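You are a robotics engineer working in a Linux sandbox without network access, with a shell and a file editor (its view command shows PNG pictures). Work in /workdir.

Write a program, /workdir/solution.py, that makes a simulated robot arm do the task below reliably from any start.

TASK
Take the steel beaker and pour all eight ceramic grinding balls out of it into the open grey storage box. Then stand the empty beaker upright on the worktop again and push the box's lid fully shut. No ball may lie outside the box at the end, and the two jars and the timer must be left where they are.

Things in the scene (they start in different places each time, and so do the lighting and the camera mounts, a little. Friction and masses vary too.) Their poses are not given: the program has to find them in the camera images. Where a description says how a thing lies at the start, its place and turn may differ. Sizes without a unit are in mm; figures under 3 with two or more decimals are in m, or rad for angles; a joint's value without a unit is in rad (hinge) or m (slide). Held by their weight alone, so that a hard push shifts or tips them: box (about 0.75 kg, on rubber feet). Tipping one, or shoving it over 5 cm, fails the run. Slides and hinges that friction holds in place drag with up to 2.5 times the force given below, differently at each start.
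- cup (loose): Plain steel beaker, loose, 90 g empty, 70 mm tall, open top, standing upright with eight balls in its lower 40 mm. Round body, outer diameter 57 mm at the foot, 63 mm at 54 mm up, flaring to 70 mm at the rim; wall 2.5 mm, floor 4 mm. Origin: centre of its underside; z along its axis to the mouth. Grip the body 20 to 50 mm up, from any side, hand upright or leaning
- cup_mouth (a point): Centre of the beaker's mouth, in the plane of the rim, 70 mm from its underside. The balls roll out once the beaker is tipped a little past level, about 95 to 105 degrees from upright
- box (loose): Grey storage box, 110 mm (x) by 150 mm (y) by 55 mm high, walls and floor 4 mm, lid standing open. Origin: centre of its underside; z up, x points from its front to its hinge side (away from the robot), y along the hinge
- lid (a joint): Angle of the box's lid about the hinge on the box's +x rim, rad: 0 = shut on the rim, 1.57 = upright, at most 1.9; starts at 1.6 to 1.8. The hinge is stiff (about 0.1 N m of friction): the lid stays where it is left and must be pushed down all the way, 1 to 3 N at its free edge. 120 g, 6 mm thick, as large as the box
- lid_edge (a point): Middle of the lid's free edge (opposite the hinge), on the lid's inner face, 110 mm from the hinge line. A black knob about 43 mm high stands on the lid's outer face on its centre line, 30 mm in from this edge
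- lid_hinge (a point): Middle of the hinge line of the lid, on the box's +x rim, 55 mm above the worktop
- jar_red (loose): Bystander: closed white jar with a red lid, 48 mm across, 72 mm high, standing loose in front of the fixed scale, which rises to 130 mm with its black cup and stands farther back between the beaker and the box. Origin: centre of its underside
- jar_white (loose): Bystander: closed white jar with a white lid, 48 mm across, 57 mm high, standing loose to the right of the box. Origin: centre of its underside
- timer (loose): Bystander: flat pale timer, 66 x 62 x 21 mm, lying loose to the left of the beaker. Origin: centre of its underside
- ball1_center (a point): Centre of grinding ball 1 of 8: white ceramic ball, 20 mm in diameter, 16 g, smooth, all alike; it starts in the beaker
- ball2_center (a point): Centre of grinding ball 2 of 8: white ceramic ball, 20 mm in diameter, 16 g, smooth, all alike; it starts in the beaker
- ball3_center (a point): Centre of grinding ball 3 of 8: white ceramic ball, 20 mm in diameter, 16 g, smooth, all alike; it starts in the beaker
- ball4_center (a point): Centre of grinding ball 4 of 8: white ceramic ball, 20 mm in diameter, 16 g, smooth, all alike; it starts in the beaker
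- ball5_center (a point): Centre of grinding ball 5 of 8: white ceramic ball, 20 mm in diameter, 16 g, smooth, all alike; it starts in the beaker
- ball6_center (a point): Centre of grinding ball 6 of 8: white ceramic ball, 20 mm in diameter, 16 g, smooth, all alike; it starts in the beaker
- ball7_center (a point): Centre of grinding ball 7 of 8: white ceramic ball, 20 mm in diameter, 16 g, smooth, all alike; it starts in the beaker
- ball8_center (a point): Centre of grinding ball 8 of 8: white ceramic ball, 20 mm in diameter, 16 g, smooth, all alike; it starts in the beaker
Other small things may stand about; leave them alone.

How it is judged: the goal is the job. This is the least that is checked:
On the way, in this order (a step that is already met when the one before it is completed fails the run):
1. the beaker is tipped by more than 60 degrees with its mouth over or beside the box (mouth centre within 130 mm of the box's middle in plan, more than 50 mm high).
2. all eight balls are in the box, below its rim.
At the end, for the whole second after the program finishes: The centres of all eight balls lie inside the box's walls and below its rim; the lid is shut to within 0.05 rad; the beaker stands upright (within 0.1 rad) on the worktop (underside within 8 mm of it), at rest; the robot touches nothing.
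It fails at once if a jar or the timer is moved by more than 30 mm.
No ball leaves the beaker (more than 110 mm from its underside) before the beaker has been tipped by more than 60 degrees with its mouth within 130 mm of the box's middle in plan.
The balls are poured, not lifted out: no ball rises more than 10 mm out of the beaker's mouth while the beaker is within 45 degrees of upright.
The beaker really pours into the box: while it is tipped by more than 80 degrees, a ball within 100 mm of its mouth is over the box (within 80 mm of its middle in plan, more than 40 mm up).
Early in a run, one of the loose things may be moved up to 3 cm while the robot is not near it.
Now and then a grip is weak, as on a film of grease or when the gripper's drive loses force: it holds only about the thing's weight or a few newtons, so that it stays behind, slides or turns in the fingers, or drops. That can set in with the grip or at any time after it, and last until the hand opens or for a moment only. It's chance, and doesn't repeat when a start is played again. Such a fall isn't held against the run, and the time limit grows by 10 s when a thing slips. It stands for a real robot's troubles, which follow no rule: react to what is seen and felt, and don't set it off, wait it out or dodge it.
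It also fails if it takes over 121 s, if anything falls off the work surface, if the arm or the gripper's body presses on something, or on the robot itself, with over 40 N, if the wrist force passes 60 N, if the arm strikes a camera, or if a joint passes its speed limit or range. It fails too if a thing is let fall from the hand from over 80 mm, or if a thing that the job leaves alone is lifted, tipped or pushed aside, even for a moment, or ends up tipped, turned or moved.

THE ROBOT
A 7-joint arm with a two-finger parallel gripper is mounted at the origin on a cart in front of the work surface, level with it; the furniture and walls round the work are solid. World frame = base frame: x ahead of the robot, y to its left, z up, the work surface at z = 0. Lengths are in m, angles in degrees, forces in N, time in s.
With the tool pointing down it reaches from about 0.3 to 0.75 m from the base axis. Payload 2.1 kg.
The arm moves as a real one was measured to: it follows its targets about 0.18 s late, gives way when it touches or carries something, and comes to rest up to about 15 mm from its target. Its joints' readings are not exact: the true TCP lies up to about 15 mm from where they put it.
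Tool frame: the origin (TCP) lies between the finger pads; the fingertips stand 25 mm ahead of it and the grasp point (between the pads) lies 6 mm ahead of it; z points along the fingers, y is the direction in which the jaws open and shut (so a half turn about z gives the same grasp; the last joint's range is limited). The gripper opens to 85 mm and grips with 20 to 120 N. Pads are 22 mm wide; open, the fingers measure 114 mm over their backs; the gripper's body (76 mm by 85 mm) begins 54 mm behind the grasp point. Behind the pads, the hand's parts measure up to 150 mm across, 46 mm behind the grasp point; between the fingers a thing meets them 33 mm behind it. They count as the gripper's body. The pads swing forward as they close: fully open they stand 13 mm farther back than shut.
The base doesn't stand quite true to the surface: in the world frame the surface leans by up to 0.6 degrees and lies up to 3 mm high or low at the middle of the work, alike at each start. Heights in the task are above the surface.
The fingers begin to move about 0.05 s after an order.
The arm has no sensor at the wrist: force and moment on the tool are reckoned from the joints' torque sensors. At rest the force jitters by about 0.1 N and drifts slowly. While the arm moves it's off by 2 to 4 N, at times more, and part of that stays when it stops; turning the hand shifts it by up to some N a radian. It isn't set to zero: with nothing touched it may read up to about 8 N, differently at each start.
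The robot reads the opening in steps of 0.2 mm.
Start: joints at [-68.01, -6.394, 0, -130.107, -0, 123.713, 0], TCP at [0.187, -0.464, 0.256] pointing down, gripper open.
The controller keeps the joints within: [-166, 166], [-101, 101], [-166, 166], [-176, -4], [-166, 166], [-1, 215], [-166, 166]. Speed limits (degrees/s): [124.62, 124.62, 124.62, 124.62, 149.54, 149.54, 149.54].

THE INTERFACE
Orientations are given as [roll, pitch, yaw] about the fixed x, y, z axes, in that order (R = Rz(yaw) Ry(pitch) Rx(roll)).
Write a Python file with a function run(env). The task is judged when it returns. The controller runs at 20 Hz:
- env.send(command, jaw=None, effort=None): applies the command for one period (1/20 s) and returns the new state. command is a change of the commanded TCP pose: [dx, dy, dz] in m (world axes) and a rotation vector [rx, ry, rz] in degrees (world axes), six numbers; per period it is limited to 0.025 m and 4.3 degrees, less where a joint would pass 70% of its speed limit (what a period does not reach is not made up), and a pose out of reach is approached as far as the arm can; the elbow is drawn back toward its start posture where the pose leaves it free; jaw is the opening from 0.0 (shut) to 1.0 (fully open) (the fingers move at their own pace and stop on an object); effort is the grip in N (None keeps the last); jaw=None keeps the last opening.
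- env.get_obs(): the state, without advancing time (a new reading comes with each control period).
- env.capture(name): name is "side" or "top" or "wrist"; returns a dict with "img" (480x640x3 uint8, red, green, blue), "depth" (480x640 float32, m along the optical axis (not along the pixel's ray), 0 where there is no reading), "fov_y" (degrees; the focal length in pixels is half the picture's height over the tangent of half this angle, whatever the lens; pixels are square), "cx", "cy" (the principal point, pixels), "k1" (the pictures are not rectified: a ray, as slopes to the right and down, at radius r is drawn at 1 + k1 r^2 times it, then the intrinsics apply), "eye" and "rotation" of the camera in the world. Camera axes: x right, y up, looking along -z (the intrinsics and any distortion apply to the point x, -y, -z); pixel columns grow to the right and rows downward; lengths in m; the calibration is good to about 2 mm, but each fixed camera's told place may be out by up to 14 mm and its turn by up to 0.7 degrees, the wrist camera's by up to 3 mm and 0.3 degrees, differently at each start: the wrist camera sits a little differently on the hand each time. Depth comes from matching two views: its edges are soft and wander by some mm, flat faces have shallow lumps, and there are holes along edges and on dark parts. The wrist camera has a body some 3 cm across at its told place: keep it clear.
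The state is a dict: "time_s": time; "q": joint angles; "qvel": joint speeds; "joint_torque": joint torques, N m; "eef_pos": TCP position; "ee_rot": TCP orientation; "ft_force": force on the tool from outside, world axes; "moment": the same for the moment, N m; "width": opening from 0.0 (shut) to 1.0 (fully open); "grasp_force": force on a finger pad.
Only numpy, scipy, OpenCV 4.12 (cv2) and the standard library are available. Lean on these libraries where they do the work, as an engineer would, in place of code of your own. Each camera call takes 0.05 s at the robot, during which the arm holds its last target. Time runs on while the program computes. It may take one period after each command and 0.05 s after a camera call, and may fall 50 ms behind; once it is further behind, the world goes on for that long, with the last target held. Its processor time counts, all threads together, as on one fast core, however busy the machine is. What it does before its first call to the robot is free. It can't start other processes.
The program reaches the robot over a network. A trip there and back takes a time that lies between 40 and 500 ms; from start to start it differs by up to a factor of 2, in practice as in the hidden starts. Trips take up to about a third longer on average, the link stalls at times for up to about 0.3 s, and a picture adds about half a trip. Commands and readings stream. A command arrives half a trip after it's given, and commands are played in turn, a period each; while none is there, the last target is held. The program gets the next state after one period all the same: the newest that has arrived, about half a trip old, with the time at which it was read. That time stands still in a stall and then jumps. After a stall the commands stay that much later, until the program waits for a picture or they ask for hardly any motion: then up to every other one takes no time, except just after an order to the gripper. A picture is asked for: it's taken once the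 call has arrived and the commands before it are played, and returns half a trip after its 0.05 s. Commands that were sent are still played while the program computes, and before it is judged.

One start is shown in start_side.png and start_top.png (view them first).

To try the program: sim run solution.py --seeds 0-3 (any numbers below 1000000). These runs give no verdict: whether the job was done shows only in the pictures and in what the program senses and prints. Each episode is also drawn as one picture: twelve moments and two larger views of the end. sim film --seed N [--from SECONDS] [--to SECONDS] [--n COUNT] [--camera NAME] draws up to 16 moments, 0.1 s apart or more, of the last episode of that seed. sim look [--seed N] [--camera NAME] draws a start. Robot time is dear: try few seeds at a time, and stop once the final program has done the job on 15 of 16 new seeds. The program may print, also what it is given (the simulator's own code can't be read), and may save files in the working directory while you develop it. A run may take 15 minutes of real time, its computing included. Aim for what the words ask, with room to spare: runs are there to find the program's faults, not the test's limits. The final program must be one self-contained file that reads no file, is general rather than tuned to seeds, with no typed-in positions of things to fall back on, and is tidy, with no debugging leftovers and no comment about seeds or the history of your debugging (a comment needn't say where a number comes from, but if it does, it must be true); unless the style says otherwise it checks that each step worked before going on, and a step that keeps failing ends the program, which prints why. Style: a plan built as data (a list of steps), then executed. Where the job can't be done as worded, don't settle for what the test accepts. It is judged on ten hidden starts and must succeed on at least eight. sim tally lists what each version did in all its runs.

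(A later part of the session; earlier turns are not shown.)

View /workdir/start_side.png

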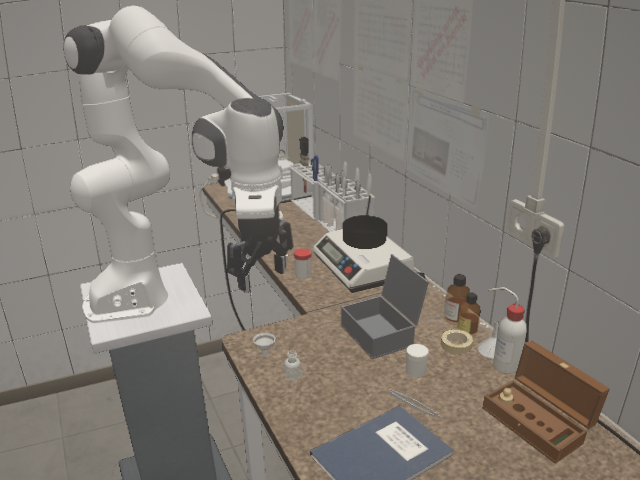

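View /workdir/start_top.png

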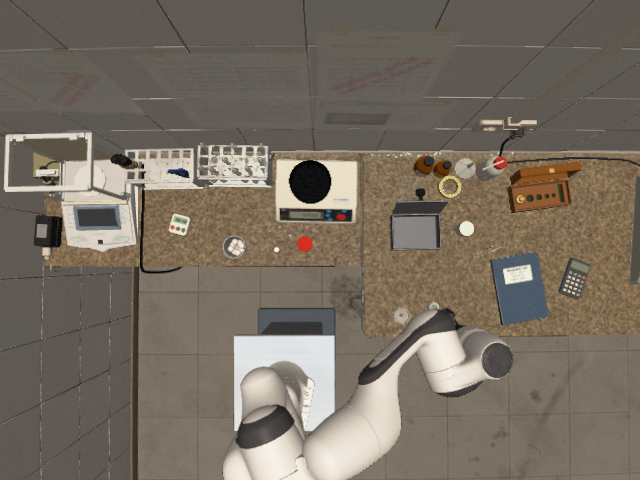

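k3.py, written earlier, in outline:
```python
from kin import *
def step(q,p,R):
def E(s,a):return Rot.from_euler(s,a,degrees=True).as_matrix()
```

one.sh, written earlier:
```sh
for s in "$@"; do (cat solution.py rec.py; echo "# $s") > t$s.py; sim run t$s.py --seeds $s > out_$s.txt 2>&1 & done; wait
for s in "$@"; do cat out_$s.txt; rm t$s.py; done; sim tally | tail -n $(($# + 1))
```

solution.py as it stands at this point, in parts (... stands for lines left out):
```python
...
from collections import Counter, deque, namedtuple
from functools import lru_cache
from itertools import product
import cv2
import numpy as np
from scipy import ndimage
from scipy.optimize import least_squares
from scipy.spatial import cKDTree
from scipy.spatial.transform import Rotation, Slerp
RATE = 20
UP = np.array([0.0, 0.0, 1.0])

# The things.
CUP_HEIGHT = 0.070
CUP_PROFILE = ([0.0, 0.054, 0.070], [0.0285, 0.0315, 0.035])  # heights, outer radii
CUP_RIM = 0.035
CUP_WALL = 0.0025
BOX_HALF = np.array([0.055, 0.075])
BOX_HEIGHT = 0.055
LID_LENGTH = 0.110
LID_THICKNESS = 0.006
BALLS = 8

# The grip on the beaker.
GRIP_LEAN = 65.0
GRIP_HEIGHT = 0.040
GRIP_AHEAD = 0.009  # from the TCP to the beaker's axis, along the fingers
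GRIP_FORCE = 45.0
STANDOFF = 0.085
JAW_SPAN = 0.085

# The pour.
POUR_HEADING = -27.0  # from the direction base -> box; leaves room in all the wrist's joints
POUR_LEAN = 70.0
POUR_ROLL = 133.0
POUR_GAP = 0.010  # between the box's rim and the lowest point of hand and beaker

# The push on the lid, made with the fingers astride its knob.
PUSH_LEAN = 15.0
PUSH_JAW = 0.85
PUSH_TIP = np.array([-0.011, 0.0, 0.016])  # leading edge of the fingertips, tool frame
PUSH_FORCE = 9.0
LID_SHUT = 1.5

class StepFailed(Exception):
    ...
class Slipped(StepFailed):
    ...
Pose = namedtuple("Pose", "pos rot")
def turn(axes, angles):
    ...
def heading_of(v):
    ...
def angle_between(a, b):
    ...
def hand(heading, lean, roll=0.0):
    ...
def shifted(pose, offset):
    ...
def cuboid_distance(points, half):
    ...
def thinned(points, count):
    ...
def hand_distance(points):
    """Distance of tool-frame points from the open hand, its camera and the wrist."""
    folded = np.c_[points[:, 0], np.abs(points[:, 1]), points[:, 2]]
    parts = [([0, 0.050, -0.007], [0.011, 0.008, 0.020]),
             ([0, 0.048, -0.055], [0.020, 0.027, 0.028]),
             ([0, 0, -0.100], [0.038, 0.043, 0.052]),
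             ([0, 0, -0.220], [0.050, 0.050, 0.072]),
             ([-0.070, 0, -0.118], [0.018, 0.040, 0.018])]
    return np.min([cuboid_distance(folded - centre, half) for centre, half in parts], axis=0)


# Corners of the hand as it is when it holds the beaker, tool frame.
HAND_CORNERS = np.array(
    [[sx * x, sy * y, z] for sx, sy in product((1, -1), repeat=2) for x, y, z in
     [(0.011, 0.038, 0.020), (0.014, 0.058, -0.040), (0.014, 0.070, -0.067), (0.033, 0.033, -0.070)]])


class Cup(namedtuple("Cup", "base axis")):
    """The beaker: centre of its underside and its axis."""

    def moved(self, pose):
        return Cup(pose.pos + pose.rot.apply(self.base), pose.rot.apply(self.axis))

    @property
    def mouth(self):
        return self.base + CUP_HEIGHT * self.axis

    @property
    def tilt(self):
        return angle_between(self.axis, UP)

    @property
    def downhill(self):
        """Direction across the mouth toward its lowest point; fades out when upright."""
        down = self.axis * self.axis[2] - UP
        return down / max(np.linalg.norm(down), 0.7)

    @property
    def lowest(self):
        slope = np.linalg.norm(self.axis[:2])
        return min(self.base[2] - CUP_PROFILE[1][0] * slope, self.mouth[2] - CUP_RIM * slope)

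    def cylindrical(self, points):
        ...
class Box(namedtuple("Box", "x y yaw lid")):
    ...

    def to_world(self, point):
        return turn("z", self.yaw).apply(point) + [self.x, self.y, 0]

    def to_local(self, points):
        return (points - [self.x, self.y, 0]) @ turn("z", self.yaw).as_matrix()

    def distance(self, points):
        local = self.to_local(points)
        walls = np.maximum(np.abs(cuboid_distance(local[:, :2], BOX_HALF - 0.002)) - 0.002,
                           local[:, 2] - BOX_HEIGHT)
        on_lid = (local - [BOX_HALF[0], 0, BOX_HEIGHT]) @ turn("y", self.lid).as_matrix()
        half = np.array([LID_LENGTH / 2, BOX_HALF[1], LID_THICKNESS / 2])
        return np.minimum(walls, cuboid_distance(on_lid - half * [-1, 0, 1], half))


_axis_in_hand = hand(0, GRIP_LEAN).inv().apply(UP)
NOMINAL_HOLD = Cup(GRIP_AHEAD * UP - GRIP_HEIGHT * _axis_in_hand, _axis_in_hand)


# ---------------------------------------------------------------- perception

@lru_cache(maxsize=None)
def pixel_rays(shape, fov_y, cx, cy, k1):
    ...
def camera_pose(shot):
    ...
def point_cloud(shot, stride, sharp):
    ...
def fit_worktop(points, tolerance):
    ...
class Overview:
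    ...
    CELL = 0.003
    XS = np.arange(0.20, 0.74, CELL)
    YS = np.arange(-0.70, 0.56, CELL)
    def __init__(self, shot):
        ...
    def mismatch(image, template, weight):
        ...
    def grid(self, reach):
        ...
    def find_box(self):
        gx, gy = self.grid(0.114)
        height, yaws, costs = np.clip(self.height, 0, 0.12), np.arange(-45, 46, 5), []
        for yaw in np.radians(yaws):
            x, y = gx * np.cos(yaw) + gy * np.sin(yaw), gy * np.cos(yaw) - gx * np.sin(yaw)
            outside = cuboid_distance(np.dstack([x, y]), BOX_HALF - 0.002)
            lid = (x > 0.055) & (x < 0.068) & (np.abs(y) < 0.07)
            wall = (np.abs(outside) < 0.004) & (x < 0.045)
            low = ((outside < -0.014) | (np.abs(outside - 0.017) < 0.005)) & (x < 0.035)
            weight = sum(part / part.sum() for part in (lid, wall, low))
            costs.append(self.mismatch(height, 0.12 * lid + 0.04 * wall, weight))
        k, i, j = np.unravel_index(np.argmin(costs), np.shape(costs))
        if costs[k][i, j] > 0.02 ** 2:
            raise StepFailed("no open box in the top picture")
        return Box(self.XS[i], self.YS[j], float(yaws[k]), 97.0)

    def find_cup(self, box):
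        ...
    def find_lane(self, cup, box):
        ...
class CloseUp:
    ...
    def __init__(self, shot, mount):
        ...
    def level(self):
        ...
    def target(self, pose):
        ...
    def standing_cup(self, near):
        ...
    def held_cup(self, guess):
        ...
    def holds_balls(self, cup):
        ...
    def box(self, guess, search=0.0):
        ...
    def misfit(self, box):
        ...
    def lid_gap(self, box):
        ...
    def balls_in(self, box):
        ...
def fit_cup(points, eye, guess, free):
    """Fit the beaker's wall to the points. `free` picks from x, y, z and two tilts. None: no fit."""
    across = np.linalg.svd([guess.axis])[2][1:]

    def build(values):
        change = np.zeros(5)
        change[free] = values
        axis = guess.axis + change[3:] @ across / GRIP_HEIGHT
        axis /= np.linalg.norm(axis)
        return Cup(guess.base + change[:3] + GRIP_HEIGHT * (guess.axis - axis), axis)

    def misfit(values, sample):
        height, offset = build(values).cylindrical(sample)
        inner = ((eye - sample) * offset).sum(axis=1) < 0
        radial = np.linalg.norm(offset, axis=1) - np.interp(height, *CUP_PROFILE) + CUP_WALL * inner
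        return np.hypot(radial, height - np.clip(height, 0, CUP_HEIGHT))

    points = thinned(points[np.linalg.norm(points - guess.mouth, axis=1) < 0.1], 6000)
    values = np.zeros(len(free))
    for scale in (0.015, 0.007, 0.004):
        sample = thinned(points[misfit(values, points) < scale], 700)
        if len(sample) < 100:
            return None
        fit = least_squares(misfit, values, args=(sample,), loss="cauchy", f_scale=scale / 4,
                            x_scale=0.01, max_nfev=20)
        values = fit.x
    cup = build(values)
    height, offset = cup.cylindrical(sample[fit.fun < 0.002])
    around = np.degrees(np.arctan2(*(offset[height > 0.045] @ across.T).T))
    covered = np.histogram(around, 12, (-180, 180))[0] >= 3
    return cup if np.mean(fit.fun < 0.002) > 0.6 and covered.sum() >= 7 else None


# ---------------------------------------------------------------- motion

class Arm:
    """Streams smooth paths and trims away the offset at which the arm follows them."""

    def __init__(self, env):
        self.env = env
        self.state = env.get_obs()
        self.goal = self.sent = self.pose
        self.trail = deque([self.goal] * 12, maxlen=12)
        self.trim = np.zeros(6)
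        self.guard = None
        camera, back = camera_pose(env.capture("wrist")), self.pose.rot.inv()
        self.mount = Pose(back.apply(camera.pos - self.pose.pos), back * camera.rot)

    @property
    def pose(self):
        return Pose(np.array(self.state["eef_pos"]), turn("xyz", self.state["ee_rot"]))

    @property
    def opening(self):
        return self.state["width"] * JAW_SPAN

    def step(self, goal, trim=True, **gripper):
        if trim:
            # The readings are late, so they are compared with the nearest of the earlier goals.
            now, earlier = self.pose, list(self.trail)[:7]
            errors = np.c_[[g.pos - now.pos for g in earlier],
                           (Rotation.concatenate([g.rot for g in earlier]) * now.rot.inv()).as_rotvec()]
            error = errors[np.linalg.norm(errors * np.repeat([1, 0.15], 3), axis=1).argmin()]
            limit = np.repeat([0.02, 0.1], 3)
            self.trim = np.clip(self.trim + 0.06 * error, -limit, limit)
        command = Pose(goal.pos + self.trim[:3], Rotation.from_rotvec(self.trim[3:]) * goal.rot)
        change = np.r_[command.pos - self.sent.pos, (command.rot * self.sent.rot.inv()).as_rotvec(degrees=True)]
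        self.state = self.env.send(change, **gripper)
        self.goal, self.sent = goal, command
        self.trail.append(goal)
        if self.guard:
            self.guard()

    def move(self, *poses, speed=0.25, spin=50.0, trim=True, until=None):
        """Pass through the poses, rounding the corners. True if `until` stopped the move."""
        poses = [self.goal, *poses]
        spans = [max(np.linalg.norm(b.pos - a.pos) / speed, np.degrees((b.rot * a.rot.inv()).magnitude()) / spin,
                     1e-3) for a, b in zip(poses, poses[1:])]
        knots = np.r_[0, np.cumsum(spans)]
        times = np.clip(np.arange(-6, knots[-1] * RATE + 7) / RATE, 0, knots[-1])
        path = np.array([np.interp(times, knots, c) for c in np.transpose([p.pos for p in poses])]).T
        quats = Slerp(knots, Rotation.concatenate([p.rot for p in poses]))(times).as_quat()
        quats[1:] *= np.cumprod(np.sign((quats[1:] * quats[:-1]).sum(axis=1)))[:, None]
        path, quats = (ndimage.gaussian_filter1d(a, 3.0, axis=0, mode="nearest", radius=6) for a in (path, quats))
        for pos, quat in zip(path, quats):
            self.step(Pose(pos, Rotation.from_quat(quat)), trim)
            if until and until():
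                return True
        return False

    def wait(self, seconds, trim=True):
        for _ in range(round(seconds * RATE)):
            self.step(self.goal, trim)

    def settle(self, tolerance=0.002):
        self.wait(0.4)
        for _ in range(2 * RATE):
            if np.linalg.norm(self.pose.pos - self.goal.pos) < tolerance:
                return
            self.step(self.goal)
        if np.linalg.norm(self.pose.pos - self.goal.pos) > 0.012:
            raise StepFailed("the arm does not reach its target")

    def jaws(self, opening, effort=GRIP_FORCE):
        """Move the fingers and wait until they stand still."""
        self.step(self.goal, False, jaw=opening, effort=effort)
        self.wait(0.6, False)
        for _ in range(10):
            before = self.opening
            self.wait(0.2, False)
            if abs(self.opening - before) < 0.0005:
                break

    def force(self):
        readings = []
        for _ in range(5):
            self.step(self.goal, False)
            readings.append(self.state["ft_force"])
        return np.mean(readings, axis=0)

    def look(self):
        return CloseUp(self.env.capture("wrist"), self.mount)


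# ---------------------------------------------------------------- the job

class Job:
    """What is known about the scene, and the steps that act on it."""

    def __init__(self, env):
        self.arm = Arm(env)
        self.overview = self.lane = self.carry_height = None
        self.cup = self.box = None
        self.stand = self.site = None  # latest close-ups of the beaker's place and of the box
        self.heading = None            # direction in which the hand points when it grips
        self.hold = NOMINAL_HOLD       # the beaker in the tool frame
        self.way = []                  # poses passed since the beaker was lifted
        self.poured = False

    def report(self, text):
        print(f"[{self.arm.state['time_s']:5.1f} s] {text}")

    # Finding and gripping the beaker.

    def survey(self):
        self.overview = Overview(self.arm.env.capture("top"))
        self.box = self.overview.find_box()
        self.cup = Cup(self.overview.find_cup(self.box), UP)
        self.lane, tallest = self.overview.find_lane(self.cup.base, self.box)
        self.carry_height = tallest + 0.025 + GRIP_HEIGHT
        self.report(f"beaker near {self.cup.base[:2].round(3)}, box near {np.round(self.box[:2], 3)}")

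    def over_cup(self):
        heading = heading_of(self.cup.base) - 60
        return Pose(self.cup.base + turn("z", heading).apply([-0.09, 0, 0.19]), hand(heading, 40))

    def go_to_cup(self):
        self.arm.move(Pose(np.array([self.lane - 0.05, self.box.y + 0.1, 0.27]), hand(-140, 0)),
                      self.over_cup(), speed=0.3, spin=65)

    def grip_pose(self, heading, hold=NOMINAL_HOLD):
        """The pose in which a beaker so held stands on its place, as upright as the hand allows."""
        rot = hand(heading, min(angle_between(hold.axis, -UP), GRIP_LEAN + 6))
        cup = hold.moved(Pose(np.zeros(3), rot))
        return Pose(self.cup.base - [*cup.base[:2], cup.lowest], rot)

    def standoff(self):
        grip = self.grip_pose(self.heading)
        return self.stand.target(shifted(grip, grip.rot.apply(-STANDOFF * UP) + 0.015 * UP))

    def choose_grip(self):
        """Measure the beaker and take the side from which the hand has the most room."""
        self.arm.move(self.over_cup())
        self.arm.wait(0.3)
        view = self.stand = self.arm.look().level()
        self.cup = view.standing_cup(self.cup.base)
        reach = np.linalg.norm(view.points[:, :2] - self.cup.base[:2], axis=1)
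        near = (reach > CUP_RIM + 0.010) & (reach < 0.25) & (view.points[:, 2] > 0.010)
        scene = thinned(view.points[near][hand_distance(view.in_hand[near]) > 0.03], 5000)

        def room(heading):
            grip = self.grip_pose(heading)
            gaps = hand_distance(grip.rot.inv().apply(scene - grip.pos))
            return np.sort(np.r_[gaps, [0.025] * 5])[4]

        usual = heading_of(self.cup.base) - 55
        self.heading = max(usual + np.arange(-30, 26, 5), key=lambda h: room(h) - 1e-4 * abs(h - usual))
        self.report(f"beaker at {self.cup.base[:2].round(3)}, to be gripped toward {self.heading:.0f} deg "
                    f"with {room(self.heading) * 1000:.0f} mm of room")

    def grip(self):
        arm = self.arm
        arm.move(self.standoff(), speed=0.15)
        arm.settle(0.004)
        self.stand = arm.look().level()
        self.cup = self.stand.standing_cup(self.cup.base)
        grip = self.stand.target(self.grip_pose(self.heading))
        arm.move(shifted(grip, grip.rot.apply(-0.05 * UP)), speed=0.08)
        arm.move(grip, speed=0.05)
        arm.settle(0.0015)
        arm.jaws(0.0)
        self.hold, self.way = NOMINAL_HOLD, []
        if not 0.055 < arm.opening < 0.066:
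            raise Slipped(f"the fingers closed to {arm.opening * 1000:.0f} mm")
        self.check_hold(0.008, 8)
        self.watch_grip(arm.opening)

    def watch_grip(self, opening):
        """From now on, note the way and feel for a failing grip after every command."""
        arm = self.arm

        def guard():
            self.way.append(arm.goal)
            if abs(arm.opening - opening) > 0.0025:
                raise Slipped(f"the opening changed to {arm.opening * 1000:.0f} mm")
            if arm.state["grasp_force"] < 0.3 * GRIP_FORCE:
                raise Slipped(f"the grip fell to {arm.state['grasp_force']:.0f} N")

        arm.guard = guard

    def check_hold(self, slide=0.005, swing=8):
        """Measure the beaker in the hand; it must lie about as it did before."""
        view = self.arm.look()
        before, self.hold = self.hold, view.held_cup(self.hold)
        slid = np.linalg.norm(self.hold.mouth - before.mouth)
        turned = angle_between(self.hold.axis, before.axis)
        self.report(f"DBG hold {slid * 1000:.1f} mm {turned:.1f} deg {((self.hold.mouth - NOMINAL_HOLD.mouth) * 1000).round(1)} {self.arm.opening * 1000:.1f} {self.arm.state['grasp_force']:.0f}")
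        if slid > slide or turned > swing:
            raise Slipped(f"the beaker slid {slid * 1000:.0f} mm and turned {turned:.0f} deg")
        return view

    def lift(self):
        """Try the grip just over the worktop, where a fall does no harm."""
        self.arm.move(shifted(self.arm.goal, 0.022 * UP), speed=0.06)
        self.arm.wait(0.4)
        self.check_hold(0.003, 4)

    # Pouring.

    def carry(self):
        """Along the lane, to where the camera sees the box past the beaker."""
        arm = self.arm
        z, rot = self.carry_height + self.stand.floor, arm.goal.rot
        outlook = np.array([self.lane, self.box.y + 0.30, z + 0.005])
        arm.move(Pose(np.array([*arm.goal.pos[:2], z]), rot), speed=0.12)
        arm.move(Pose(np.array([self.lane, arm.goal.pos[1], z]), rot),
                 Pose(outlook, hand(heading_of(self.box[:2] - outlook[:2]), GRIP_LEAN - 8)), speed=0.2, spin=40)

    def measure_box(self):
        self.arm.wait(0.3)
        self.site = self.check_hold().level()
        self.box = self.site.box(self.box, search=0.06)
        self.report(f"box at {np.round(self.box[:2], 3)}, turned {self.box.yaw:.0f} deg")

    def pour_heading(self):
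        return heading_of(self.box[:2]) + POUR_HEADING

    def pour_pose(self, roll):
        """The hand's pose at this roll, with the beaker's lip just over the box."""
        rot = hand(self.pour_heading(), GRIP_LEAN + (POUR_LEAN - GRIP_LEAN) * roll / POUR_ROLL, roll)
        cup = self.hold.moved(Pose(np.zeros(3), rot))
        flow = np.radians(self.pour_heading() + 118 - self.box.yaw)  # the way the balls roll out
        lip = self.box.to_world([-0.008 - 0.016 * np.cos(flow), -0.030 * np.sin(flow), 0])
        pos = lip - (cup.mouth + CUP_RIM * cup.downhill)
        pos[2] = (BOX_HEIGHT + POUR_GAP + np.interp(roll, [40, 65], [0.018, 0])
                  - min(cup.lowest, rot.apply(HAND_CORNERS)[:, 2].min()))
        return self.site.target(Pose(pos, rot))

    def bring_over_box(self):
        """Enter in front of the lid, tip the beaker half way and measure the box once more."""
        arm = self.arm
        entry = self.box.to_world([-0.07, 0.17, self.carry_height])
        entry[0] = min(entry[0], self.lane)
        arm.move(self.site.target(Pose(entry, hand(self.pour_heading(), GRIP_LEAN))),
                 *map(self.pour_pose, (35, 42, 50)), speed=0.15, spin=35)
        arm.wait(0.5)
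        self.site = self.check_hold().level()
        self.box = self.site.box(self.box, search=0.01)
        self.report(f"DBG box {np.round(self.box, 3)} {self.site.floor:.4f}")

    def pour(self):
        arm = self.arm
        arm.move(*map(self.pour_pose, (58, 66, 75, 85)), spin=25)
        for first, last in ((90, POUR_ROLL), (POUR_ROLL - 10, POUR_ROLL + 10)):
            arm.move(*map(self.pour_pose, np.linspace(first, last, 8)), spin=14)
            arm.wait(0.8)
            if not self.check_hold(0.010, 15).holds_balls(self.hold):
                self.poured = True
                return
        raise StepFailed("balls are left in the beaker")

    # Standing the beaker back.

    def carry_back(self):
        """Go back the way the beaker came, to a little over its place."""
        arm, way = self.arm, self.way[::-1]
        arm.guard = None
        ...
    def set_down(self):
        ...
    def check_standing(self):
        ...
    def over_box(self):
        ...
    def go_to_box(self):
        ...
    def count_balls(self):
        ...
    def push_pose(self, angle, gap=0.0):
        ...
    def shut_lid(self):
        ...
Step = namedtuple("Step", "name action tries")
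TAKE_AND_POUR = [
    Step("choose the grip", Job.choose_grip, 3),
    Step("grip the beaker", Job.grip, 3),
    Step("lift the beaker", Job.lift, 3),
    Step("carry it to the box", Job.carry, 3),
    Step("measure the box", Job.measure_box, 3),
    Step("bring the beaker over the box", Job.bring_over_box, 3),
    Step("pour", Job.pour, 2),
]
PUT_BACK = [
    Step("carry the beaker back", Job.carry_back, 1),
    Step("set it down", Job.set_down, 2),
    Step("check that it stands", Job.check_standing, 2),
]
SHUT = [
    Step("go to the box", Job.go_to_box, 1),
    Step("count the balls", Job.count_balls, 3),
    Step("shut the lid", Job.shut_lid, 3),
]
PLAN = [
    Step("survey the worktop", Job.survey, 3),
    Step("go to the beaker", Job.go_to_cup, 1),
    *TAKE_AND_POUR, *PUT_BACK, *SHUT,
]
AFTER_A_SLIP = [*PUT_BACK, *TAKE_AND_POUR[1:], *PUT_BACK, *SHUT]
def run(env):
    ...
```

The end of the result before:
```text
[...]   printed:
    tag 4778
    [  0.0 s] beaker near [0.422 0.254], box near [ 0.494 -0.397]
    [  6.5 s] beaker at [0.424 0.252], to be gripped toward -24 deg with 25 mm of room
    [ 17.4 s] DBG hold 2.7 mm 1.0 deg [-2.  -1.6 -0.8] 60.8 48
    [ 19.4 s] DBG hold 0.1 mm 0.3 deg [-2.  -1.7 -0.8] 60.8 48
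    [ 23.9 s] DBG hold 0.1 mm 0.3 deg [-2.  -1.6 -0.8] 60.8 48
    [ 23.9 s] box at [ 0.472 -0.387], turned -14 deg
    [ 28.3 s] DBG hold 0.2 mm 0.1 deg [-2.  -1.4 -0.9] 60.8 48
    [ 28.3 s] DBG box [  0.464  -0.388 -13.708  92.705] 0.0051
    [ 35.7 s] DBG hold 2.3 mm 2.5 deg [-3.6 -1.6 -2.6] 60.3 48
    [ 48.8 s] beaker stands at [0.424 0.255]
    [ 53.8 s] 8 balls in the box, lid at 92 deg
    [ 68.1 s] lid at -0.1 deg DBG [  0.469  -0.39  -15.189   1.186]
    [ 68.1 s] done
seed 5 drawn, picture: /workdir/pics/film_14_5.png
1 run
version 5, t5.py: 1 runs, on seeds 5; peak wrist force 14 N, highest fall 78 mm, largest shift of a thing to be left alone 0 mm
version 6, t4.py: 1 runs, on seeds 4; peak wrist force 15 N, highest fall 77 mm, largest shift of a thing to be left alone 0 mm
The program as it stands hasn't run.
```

```bash
cd /workdir; cat > dip.py <<'E'
from solution import *
np.set_printoptions(precision=0,suppress=True,linewidth=200)
outline=np.array([(.011,.038,.020),(.011,.039,-.019),(.014,.047,-.026),(.014,.058,-.039),(.014,.070,-.067),(.014,.064,-.082),(.03,.035,-.09),(.032,.032,-.15),(.036,.036,-.2)])
t=np.linspace(0,len(outline)-1,49);ol=np.array([np.interp(t,np.arange(len(outline)),c) for c in outline.T]).T
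HP=np.vstack([ol*[sx,sy,1] for sx in(1,-1) for sy in(1,-1)]+[np.array([-.0703,.0203,-.118])+.017*np.array(list(product((-1,0,1),repeat=3)))])
a=np.radians(np.arange(0,360,12));ac=np.linalg.svd([NOMINAL_HOLD.axis])[2][1:]
CP=np.vstack([NOMINAL_HOLD.base+h*NOMINAL_HOLD.axis+np.interp(h,*CUP_PROFILE)*np.c_[np.cos(a),np.sin(a)]@ac for h in np.linspace(0,.07,11)])
P0=np.vstack([HP,CP]);box=Box(0,0,0,92)
def best(head,lean,T,gap=.007):
    rolls=np.arange(40,160.);ts=np.array([NOMINAL_HOLD.moved(Pose(np.zeros(3),hand(head,lean,r))).tilt for r in rolls]);r=np.interp(T,ts,rolls)
    rot=hand(head,lean,r);c=NOMINAL_HOLD.moved(Pose(np.zeros(3),rot));P=rot.apply(P0)-(c.mouth+CUP_RIM*c.downhill);res=[]
    for x in np.arange(-.035,.031,.005):
        for y in np.arange(-.05,.04,.005):
            Q=P+[x,y,0];d=np.abs(cuboid_distance(Q[:,:2],BOX_HALF-.002))-.002;k=d<gap
            z=max(.045,(BOX_HEIGHT+np.sqrt(gap**2-np.maximum(d[k],0)**2)-Q[k,2]).max())
            Q[:,2]+=z;k=(Q[:,2]<.175)&(np.abs(Q[:,1])<.087)
            if Q[k,0].max()<.045:res.append((z+1e-3*np.hypot(x+.01,y+.01),x,y))
    return np.r_[np.array(min(res))*1000,r]
for lean in(68,55):
  for head in(-40,-55,-70,-85,-100):
    print(lean,head,*[best(head,lean,T) for T in(65,75,85,95,105)])
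E
python3 dip.py
```

```text
68 -40 [77.  0. 10. 72.] [ 69. -10.   5.  83.] [ 61. -15. -10.  95.] [ 55. -20. -10. 107.] [ 48. -15. -10. 120.]
68 -55 [ 77. -35. -50.  72.] [70.  0. 20. 83.] [ 65. -15. -10.  95.] [ 57. -15. -10. 107.] [ 50. -15. -10. 120.]
68 -70 [ 74. -30. -45.  72.] [ 69.  25. -10.  83.] [ 63.   5. -10.  95.] [ 54.  15. -10. 107.] [ 52. -15. -10. 120.]
68 -85 [ 73. -25. -10.  72.] [ 67. -25.  35.  83.] [ 63. -20.  35.  95.] [ 59. -15.  35. 107.] [ 45.   5. -25. 120.]
68 -100 [ 74. -25.  35.  72.] [67. 30. 35. 83.] [ 62. -20.  35.  95.] [ 57. -15.  35. 107.] [ 51. -10.  35. 120.]
55 -40 [64. 15. 15. 76.] [55. 10. 15. 89.] [ 50.   0.  10. 102.] [ 45. -10.   5. 116.] [ 45. -10. -10. 132.]
55 -55 [63. 25. 10. 76.] [56. 20. 10. 89.] [ 48.  15.  10. 102.] [ 45.   0.   5. 116.] [ 45. -10. -10. 132.]
55 -70 [68. 30. 10. 76.] [59. 25. -0. 89.] [ 46.  20.   5. 102.] [ 45.   5.  -0. 116.] [ 45. -10. -10. 132.]
55 -85 [71. 30. 15. 76.] [59. 30. 10. 89.] [ 51.  25.  -0. 102.] [ 45.  15. -10. 116.] [ 45. -10. -10. 132.]
55 -100 [67. 30. 30. 76.] [59. 30. 20. 89.] [ 57.  25.  15. 102.] [ 49.  15.  30. 116.] [ 45. -10. -10. 132.]
```

```bash
cd /workdir; cat > ed.py <<'E'
s=open('solution.py').read()
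def rep(a,b):
    global s
    assert s.count(a)==1,a
    s=s.replace(a,b)
def between(a,b,new):
    global s
    i=s.index(a);j=s.index(b,i);s=s[:i]+new+s[j:]
between('POUR_LEAN =','# The push on','''POUR_LEAN = ([0, 40, 105, 140], [GRIP_LEAN, 56, 56, 72])  # the hand's lean against its roll
HALF_ROLL = 50.0  # the balls stay in
FULL_ROLL = 132.0  # the beaker is about 20 degrees past level
WALL_GAP = 0.008  # kept between the box's walls and the hand or beaker
LID_GAP = 0.014

''')
between('# Corners of the hand','class Cup(','''def hand_outline():
    """Tool-frame points along the outer edges of the hand as it holds the beaker, and its camera."""
    corners = np.array([(0.011, 0.038, 0.020), (0.011, 0.039, -0.019), (0.014, 0.047, -0.026),
                        (0.014, 0.058, -0.039), (0.014, 0.070, -0.067), (0.014, 0.064, -0.082),
                        (0.030, 0.035, -0.090), (0.032, 0.032, -0.150), (0.036, 0.036, -0.200)])
    edge = np.linspace(corners[:-1], corners[1:], 6).reshape(-1, 3)
    camera = [-0.070, 0.020, -0.118] + 0.017 * np.array(list(product((-1, 0, 1), repeat=3)))
    return np.vstack([camera] + [edge * [sx, sy, 1] for sx, sy in product((1, -1), repeat=2)])


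HAND_OUTLINE = hand_outline()


''')
between('''    @property
    def downhill''','''    @property
    def lowest''','''    @property
    def lip(self):
        """The lowest point of the rim; it moves to the mouth's centre as the beaker comes upright."""
        down = self.axis * self.axis[2] - UP
        return self.mouth + CUP_RIM * down / max(np.linalg.norm(down), 0.7)

    @property
    def outline(self):
        angles = np.radians(np.arange(0, 360, 15))
        ring = np.c_[np.cos(angles), np.sin(angles)] @ np.linalg.svd([self.axis])[2][1:]
        return np.vstack([self.base + h * self.axis + np.interp(h, *CUP_PROFILE) * ring
                          for h in np.linspace(0, CUP_HEIGHT, 8)])

''')
between('''    @property
    def tilt''','''    @property
    def lip''','')
between('''    def distance(self, points):''','_axis_in_hand =','''    def lid_distance(self, local):
        on_lid = (local - [BOX_HALF[0], 0, BOX_HEIGHT]) @ turn("y", self.lid).as_matrix()
        half = np.array([LID_LENGTH / 2, BOX_HALF[1], LID_THICKNESS / 2])
        return cuboid_distance(on_lid - half * [-1, 0, 1], half)

    def distance(self, points):
        local = self.to_local(points)
        return np.minimum(np.maximum(wall_distance(local), local[:, 2] - BOX_HEIGHT), self.lid_distance(local))


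def wall_distance(local):
    """Distance in plan of box-frame points from the box's walls."""
    return np.abs(cuboid_distance(local[..., :2], BOX_HALF - BOX_WALL / 2)) - BOX_WALL / 2


def rise_over_walls(local):
    """How far sets of box-frame points must be raised to keep clear of the walls."""
    ridge = BOX_HEIGHT + WALL_GAP - 2 * np.maximum(wall_distance(local) - WALL_GAP / 2, 0)
    return (ridge - local[..., 2]).max(axis=-1)


''')
rep('BOX_HEIGHT = 0.055\n','BOX_HEIGHT = 0.055\nBOX_WALL = 0.004\n')
rep('BOX_HALF - 0.002)\n            lid','BOX_HALF - BOX_WALL / 2)\n            lid')
between('    def pour_pose(','    # Standing the beaker back','''    def tipped(self, roll, spots):
        """The hand's turn at this roll, its lip's offset from the TCP, and for each of the
        box-frame spots the lowest place of the lip over it and the room that leaves to the lid."""
        rot = hand(self.pour_heading(), np.interp(roll, *POUR_LEAN), roll)
        cup = self.hold.moved(Pose(np.zeros(3), rot))
        shape = turn("z", -self.box.yaw).apply(np.vstack([rot.apply(HAND_OUTLINE), cup.outline]) - cup.lip)
        early = np.interp(roll, [35, 70], [1, 0])
        lips = spots + early * np.array([-0.03, 0, 0])
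        lips[:, 2] = np.maximum(rise_over_walls(shape + lips[:, None]), BOX_HEIGHT - 0.003) + early * 0.025
        return rot, cup.lip, lips, self.box.lid_distance(shape + lips[:, None]).min(axis=1)

    def choose_spot(self):
        """Put the lip where the balls fall least, with the hand and the beaker clear of the lid."""
        spots = np.array(list(product(np.arange(-0.025, 0.016, 0.005), np.arange(-0.03, 0.016, 0.0075), [0.0])))
        cost = 0.1 * np.linalg.norm(spots - [-0.01, -0.02, 0], axis=1)
        for roll, share in ((35, 0), (55, 0), (75, 0.2), (85, 0.4), (100, 0.3), (115, 0.1), (FULL_ROLL, 0)):
            _, _, lips, room = self.tipped(roll, spots)
            cost += share * lips[:, 2] + 10 * np.maximum(LID_GAP - room, 0)
        self.spot = spots[cost.argmin()]

    def pour_pose(self, roll):
        rot, offset, lips, _ = self.tipped(roll, self.spot[None])
        return self.site.target(Pose(self.box.to_world(lips[0]) - offset, rot))

    def bring_over_box(self):
        """Enter in front of the lid, tip the beaker half way and measure the box once more."""
        arm = self.arm
        self.choose_spot()
        entry = self.box.to_world([-0.07, 0.17, self.carry_height])
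        entry[0] = min(entry[0], self.lane)
        arm.move(self.site.target(Pose(entry, hand(self.pour_heading(), GRIP_LEAN))),
                 *map(self.pour_pose, (35, HALF_ROLL)), speed=0.15, spin=35)
        arm.wait(0.5)
        self.site = self.check_hold().level()
        self.box = self.site.box(self.box, search=0.01)
        self.choose_spot()
        self.report(f"DBG box {np.round(self.box, 3)} {self.site.floor:.4f} spot {self.spot.round(3)} {[round(float(self.tipped(r, self.spot[None])[2][0, 2]) * 1000) for r in (65, 75, 85, 100, 115, 132)]}")

    def pour(self):
        arm = self.arm
        arm.move(*map(self.pour_pose, (HALF_ROLL + 4, 62, 70)), speed=0.04, spin=20)
        for first, last in ((75, FULL_ROLL), (FULL_ROLL - 10, FULL_ROLL + 8)):
            arm.move(*map(self.pour_pose, np.linspace(first, last, 12)), spin=17)
            arm.wait(0.6)
            if not self.check_hold(0.010, 15).holds_balls(self.hold):
                self.poured = True
                return
        raise StepFailed("balls are left in the beaker")

''')
rep('        self.way = []  ','        self.spot = None               # where over the box the lip is kept\n        self.way = []  ')
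open('solution.py','w').write(s)
E
python3 ed.py
cat > k5.py <<'E'
from solution import *
import k3,kin,time
np.set_printoptions(precision=0,suppress=True,linewidth=200)
class S:
    def target(s,p):return p
for b in[(.38,-.3),(.38,-.48),(.51,-.3),(.51,-.48)]:
  for yaw in(-25,-8,10,25):
    j=Job.__new__(Job);j.box=Box(*b,yaw,92);j.hold=NOMINAL_HOLD;j.site=S();t=time.time();j.choose_spot();t=time.time()-t
    rs=(35,50,65,75,85,100,115,132,140);T=[j.tipped(r,j.spot[None]) for r in rs]
    q=np.radians([0,20,0,-125,-70,120,-40]);p=j.pour_pose(0);q,_=kin.ik(q,p.pos,p.rot.as_matrix());Q=[]
    for r in np.r_[np.zeros(30),np.linspace(0,75,60),np.linspace(75,132,67),np.full(20,132),np.linspace(132,140,10)]:
        p=j.pour_pose(r);q,e=k3.step(q,p.pos,p.rot.as_matrix());Q.append(q)
    Q=np.degrees(Q);m=np.minimum(Q-np.degrees(kin.LO),np.degrees(kin.HI)-Q).min(0)
    print(b,yaw,j.spot[:2]*1000,'z',np.array([x[2][0,2] for x in T])*1000,'lid',np.array([x[3][0] for x in T])*1000,m[3:],round(t,2))
print([angle_between(x[0].apply(NOMINAL_HOLD.axis),UP).round() for x in T])
E
python3 k5.py
```

```text
(0.38, -0.3) -25 [ 5. 15.] z [149. 122.  94.  76.  61.  54.  52.  52.  52.] lid [67. 54. 35. 26. 22. 18. 16. 16. 16.] [11. 30. 70. 18.] 0.06
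(0.38, -0.3) -8 [ -5. -30.] z [141. 119. 100.  87.  76.  63.  53.  52.  52.] lid [82. 71. 53. 45. 40. 33. 27. 24. 23.] [13. 20. 69. 19.] 0.08
(0.38, -0.3) 10 [-20. -22.] z [119.  99.  86.  79.  72.  65.  60.  52.  52.] lid [96. 75. 55. 50. 50. 47. 47. 38. 36.] [13. 17. 72. 19.] 0.07
(0.38, -0.3) 25 [-20. -22.] z [124.  99.  87.  78.  70.  68.  64.  56.  52.] lid [80. 55. 32. 25. 24. 23. 20. 29. 20.] [15. 17. 71. 19.] 0.08
(0.38, -0.48) -25 [5. 8.] z [149. 123.  98.  84.  71.  54.  52.  52.  52.] lid [71. 60. 41. 33. 28. 22. 17. 14. 14.] [34. 32. 66. 12.] 0.06
(0.38, -0.48) -8 [-20. -22.] z [118.  99.  88.  81.  73.  64.  59.  52.  52.] lid [98. 81. 62. 58. 57. 54. 46. 38. 36.] [35. 23. 66. 13.] 0.06
(0.38, -0.48) 10 [-20. -22.] z [123.  99.  86.  78.  70.  68.  64.  56.  52.] lid [82. 57. 34. 28. 27. 25. 24. 32. 22.] [38. 24. 65. 13.] 0.06
(0.38, -0.48) 25 [-25.  15.] z [120.  99.  84.  74.  75.  70.  64.  56.  52.] lid [68. 45. 21. 17. 17. 15. 25. 27. 14.] [34. 23. 67. 14.] 0.06
(0.51, -0.3) -25 [ 5. 15.] z [148. 121.  88.  65.  59.  54.  52.  52.  52.] lid [64. 50. 31. 23. 20. 17. 16. 15. 14.] [30. 32. 68. 12.] 0.07
(0.51, -0.3) -8 [5. 8.] z [149. 123.  97.  83.  70.  54.  52.  52.  52.] lid [70. 58. 39. 31. 26. 21. 16. 15. 15.] [30. 31. 67. 13.] 0.06
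(0.51, -0.3) 10 [-20. -22.] z [117.  99.  89.  82.  73.  63.  58.  52.  52.] lid [98. 86. 68. 64. 60. 52. 45. 38. 36.] [31. 22. 67. 14.] 0.07
(0.51, -0.3) 25 [-20. -22.] z [121.  99.  86.  78.  70.  67.  62.  54.  52.] lid [89. 65. 44. 38. 38. 35. 36. 38. 28.] [33. 22. 67. 14.] 0.08
(0.51, -0.48) -25 [5. 8.] z [149. 123.  95.  78.  67.  54.  52.  52.  52.] lid [69. 56. 37. 29. 24. 19. 16. 15. 15.] [50. 33. 62.  7.] 0.08
(0.51, -0.48) -8 [-20. -22.] z [117. 100.  90.  83.  76.  65.  57.  52.  52.] lid [97. 88. 70. 62. 58. 50. 43. 38. 37.] [50. 28. 61.  9.] 0.1
(0.51, -0.48) 10 [-20. -22.] z [121.  99.  86.  78.  71.  66.  62.  53.  52.] lid [91. 68. 47. 41. 42. 38. 40. 39. 31.] [53. 28. 61.  8.] 0.08
(0.51, -0.48) 25 [-20.  -8.] z [126.  99.  88.  79.  70.  68.  64.  56.  52.] lid [73. 49. 25. 18. 18. 15. 17. 27. 16.] [53. 29. 61.  8.] 0.07
[np.float64(31.0), np.float64(44.0), np.float64(56.0), np.float64(64.0), np.float64(72.0), np.float64(84.0), np.float64(97.0), np.float64(114.0), np.float64(122.0)]
```

```bash
cd /workdir; sed -i 's/(75, 0.2), (85, 0.4), (100, 0.3), (115, 0.1)/(70, 0), (85, 0.35), (100, 0.4), (115, 0.25)/; s/^HALF_ROLL = 50.0/HALF_ROLL = 54.0/' solution.py; sh one.sh 6 7 8 9
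```

```text
seed 6: ran (66.99 s, 0.44 s of it while the program computed)
  peaks (forces smoothed over 0.04 s; joint_speed as a share of its limit): {'wrist_N': 11.55, 'joint_speed': 0.51}
  printed:
    tag 1801
    [  0.0 s] beaker near [0.452 0.068], box near [ 0.434 -0.394]
    [  5.6 s] beaker at [0.459 0.073], to be gripped toward -46 deg with 25 mm of room
    [ 16.8 s] DBG hold 3.1 mm 0.8 deg [-2.4 -1.8 -1. ] 60.3 48
    [ 18.8 s] DBG hold 0.1 mm 0.1 deg [-2.5 -1.8 -1. ] 60.3 49
    [ 22.8 s] DBG hold 0.1 mm 0.2 deg [-2.5 -1.7 -1. ] 60.3 49
    [ 22.8 s] box at [ 0.454 -0.386], turned -11 deg
    [ 27.0 s] DBG hold 0.3 mm 0.4 deg [-2.4 -1.5 -1.2] 60.3 49
    [ 27.0 s] DBG box [  0.45   -0.385 -10.742 102.781] 0.0079 spot [0.005 0.008 0.   ] [99, 85, 75, 56, 53, 52]
    [ 34.2 s] DBG hold 5.9 mm 13.7 deg [-0.8 -2.  -6.8] 60.1 55
    [ 46.3 s] beaker stands at [0.46  0.078]
    [ 50.9 s] 8 balls in the box, lid at 103 deg
    [ 65.0 s] lid at 0.0 deg DBG [  0.45   -0.394 -12.478   1.414]
    [ 65.0 s] done
seed 6 drawn, picture: /workdir/pics/film_16_6.png
1 run
seed 7: ran (128.28 s, 0.82 s of it while the program computed)
  peaks (forces smoothed over 0.04 s; joint_speed as a share of its limit): {'wrist_N': 12.58, 'joint_speed': 0.49}
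  printed:
    tag 9271
    [  0.0 s] beaker near [0.524 0.116], box near [ 0.482 -0.388]
    [  5.8 s] beaker at [0.528 0.114], to be gripped toward -43 deg with 25 mm of room
    [ 13.7 s] DBG hold 2.1 mm 0.5 deg [-2.  -0.  -0.6] 59.9 48
    [ 15.8 s] DBG hold 0.1 mm 0.1 deg [-1.9 -0.  -0.6] 59.9 49
    [ 20.0 s] DBG hold 0.3 mm 0.2 deg [-2.2  0.1 -0.6] 59.9 49
    [ 20.0 s] box at [ 0.464 -0.39 ], turned -16 deg
    [ 24.1 s] DBG hold 0.2 mm 0.3 deg [-2.1  0.2 -0.6] 59.9 49
    [ 24.1 s] DBG box [  0.456  -0.39  -15.851  93.121] 0.0075 spot [0.005 0.008 0.   ] [98, 82, 72, 54, 52, 52]
    [ 31.1 s] DBG hold 7.9 mm 16.9 deg [ 0.7  0.1 -8. ] 59.9 78
    [ 31.1 s] could not pour: the beaker slid 8 mm and turned 17 deg
    [ 43.2 s] beaker stands at [0.527 0.121]
    [ 50.3 s] DBG hold 2.7 mm 0.7 deg [-2.6  0.   0.4] 59.9 50
    [ 52.1 s] DBG hold 3.4 mm 6.4 deg [-3.1  0.2  3.8] 60.5 18
    [ 52.1 s] could not lift the beaker: the beaker slid 3 mm and turned 6 deg
    [ 58.4 s] beaker stands at [0.529 0.122]
    [ 66.6 s] DBG hold 8.3 mm 3.1 deg [-8.3 -0.1  0.2] 59.0 51
    [ 66.6 s] could not grip the beaker: the beaker slid 8 mm and turned 3 deg
    [ 72.8 s] beaker stands at [0.525 0.122]
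    [ 79.7 s] DBG hold 2.5 mm 0.8 deg [-2.4  0.1  0.6] 59.9 50
    [ 81.5 s] DBG hold 0.3 mm 0.3 deg [-2.1  0.   0.7] 59.9 50
    [ 85.7 s] DBG hold 0.4 mm 0.2 deg [-2.5  0.1  0.5] 59.9 50
    [ 85.7 s] box at [ 0.465 -0.39 ], turned -16 deg
    [ 89.8 s] DBG hold 0.3 mm 0.1 deg [-2.2  0.2  0.6] 59.9 50
    [ 89.8 s] DBG box [  0.455  -0.387 -15.699  94.642] 0.0065 spot [0.005 0.008 0.   ] [98, 82, 72, 53, 52, 52]
    [ 97.0 s] DBG hold 0.0 mm 0.3 deg [-2.3  0.2  0.6] 59.9 50
    [109.2 s] beaker stands at [0.528 0.124]
    [113.7 s] 8 balls in the box, lid at 95 deg
    [126.3 s] lid at -0.0 deg DBG [  0.459  -0.401 -16.79    1.31 ]
    [126.3 s] done
seed 7 drawn, picture: /workdir/pics/film_17_7.png
1 run
seed 8: ran (69.2 s, 0.47 s of it while the program computed)
  peaks (forces smoothed over 0.04 s; joint_speed as a share of its limit): {'wrist_N': 11.7, 'joint_speed': 0.53}
  printed:
    tag 6124
    [  0.0 s] beaker near [0.44  0.143], box near [ 0.515 -0.382]
    [  6.1 s] beaker at [0.443 0.154], to be gripped toward -36 deg with 25 mm of room
    [ 17.2 s] DBG hold 2.2 mm 1.1 deg [-2.2  0.4 -0.2] 60.5 48
    [ 19.3 s] DBG hold 0.2 mm 0.3 deg [-1.9  0.4 -0.2] 60.3 49
    [ 23.4 s] DBG hold 0.3 mm 0.2 deg [-2.2  0.5 -0.4] 60.3 49
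    [ 23.4 s] box at [ 0.529 -0.37 ], turned 2 deg
    [ 27.9 s] DBG hold 0.4 mm 0.2 deg [-2.4  0.7 -0.5] 60.3 49
    [ 27.9 s] DBG box [  0.519  -0.37    1.669 100.798] 0.0051 spot [ 0.    -0.022  0.   ] [99, 86, 77, 63, 52, 52]
    [ 35.6 s] DBG hold 1.3 mm 3.0 deg [-2.9  0.4 -1.6] 60.3 49
    [ 48.0 s] beaker stands at [0.444 0.156]
    [ 52.5 s] 8 balls in the box, lid at 101 deg
    [ 67.0 s] lid at 0.1 deg DBG [ 0.526 -0.378 -0.106  1.357]
    [ 67.0 s] done
seed 8 drawn, picture: /workdir/pics/film_19_8.png
1 run
seed 9: ran (62.1 s, 0.49 s of it while the program computed)
  peaks (forces smoothed over 0.04 s; joint_speed as a share of its limit): {'wrist_N': 10.55, 'joint_speed': 0.52}
  printed:
    tag 9973
    [  0.0 s] beaker near [0.452 0.152], box near [ 0.554 -0.358]
    [  5.6 s] beaker at [0.441 0.146], to be gripped toward -37 deg with 25 mm of room
    [ 13.5 s] DBG hold 7.0 mm 2.5 deg [-5.5 -2.3  3.6] 59.4 49
    [ 15.3 s] DBG hold 0.2 mm 0.3 deg [-5.7 -2.4  3.7] 59.4 49
    [ 19.1 s] DBG hold 0.3 mm 0.3 deg [-5.5 -2.2  3.8] 59.4 49
    [ 19.1 s] box at [ 0.553 -0.347], turned 2 deg
    [ 23.2 s] DBG hold 0.2 mm 0.3 deg [-5.4 -2.2  3.8] 59.4 49
    [ 23.2 s] DBG box [ 0.555 -0.347  1.908 99.729] 0.0072 spot [0.005 0.    0.   ] [99, 86, 76, 59, 52, 52]
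    [ 30.4 s] DBG hold 8.0 mm 14.2 deg [-3.6 -2.2 -4. ] 59.4 60
    [ 42.4 s] beaker stands at [0.443 0.151]
    [ 46.7 s] 8 balls in the box, lid at 100 deg
    [ 60.0 s] lid at 0.0 deg DBG [ 0.557 -0.356 -0.068  1.145]
    [ 60.0 s] done
seed 9 drawn, picture: /workdir/pics/film_18_9.png
1 run
version 7, t8.py: 1 runs, on seeds 8; peak wrist force 12 N, highest fall 61 mm, largest shift of a thing to be left alone 0 mm
version 8, t9.py: 1 runs, on seeds 9; peak wrist force 11 N, highest fall 81 mm, largest shift of a thing to be left alone 0 mm
version 9, t6.py: 1 runs, on seeds 6; peak wrist force 12 N, highest fall 59 mm, largest shift of a thing to be left alone 0 mm
version 10, t7.py: 1 runs, on seeds 7; peak wrist force 13 N, highest fall 67 mm, largest shift of a thing to be left alone 0 mm
The program as it stands hasn't run.
```

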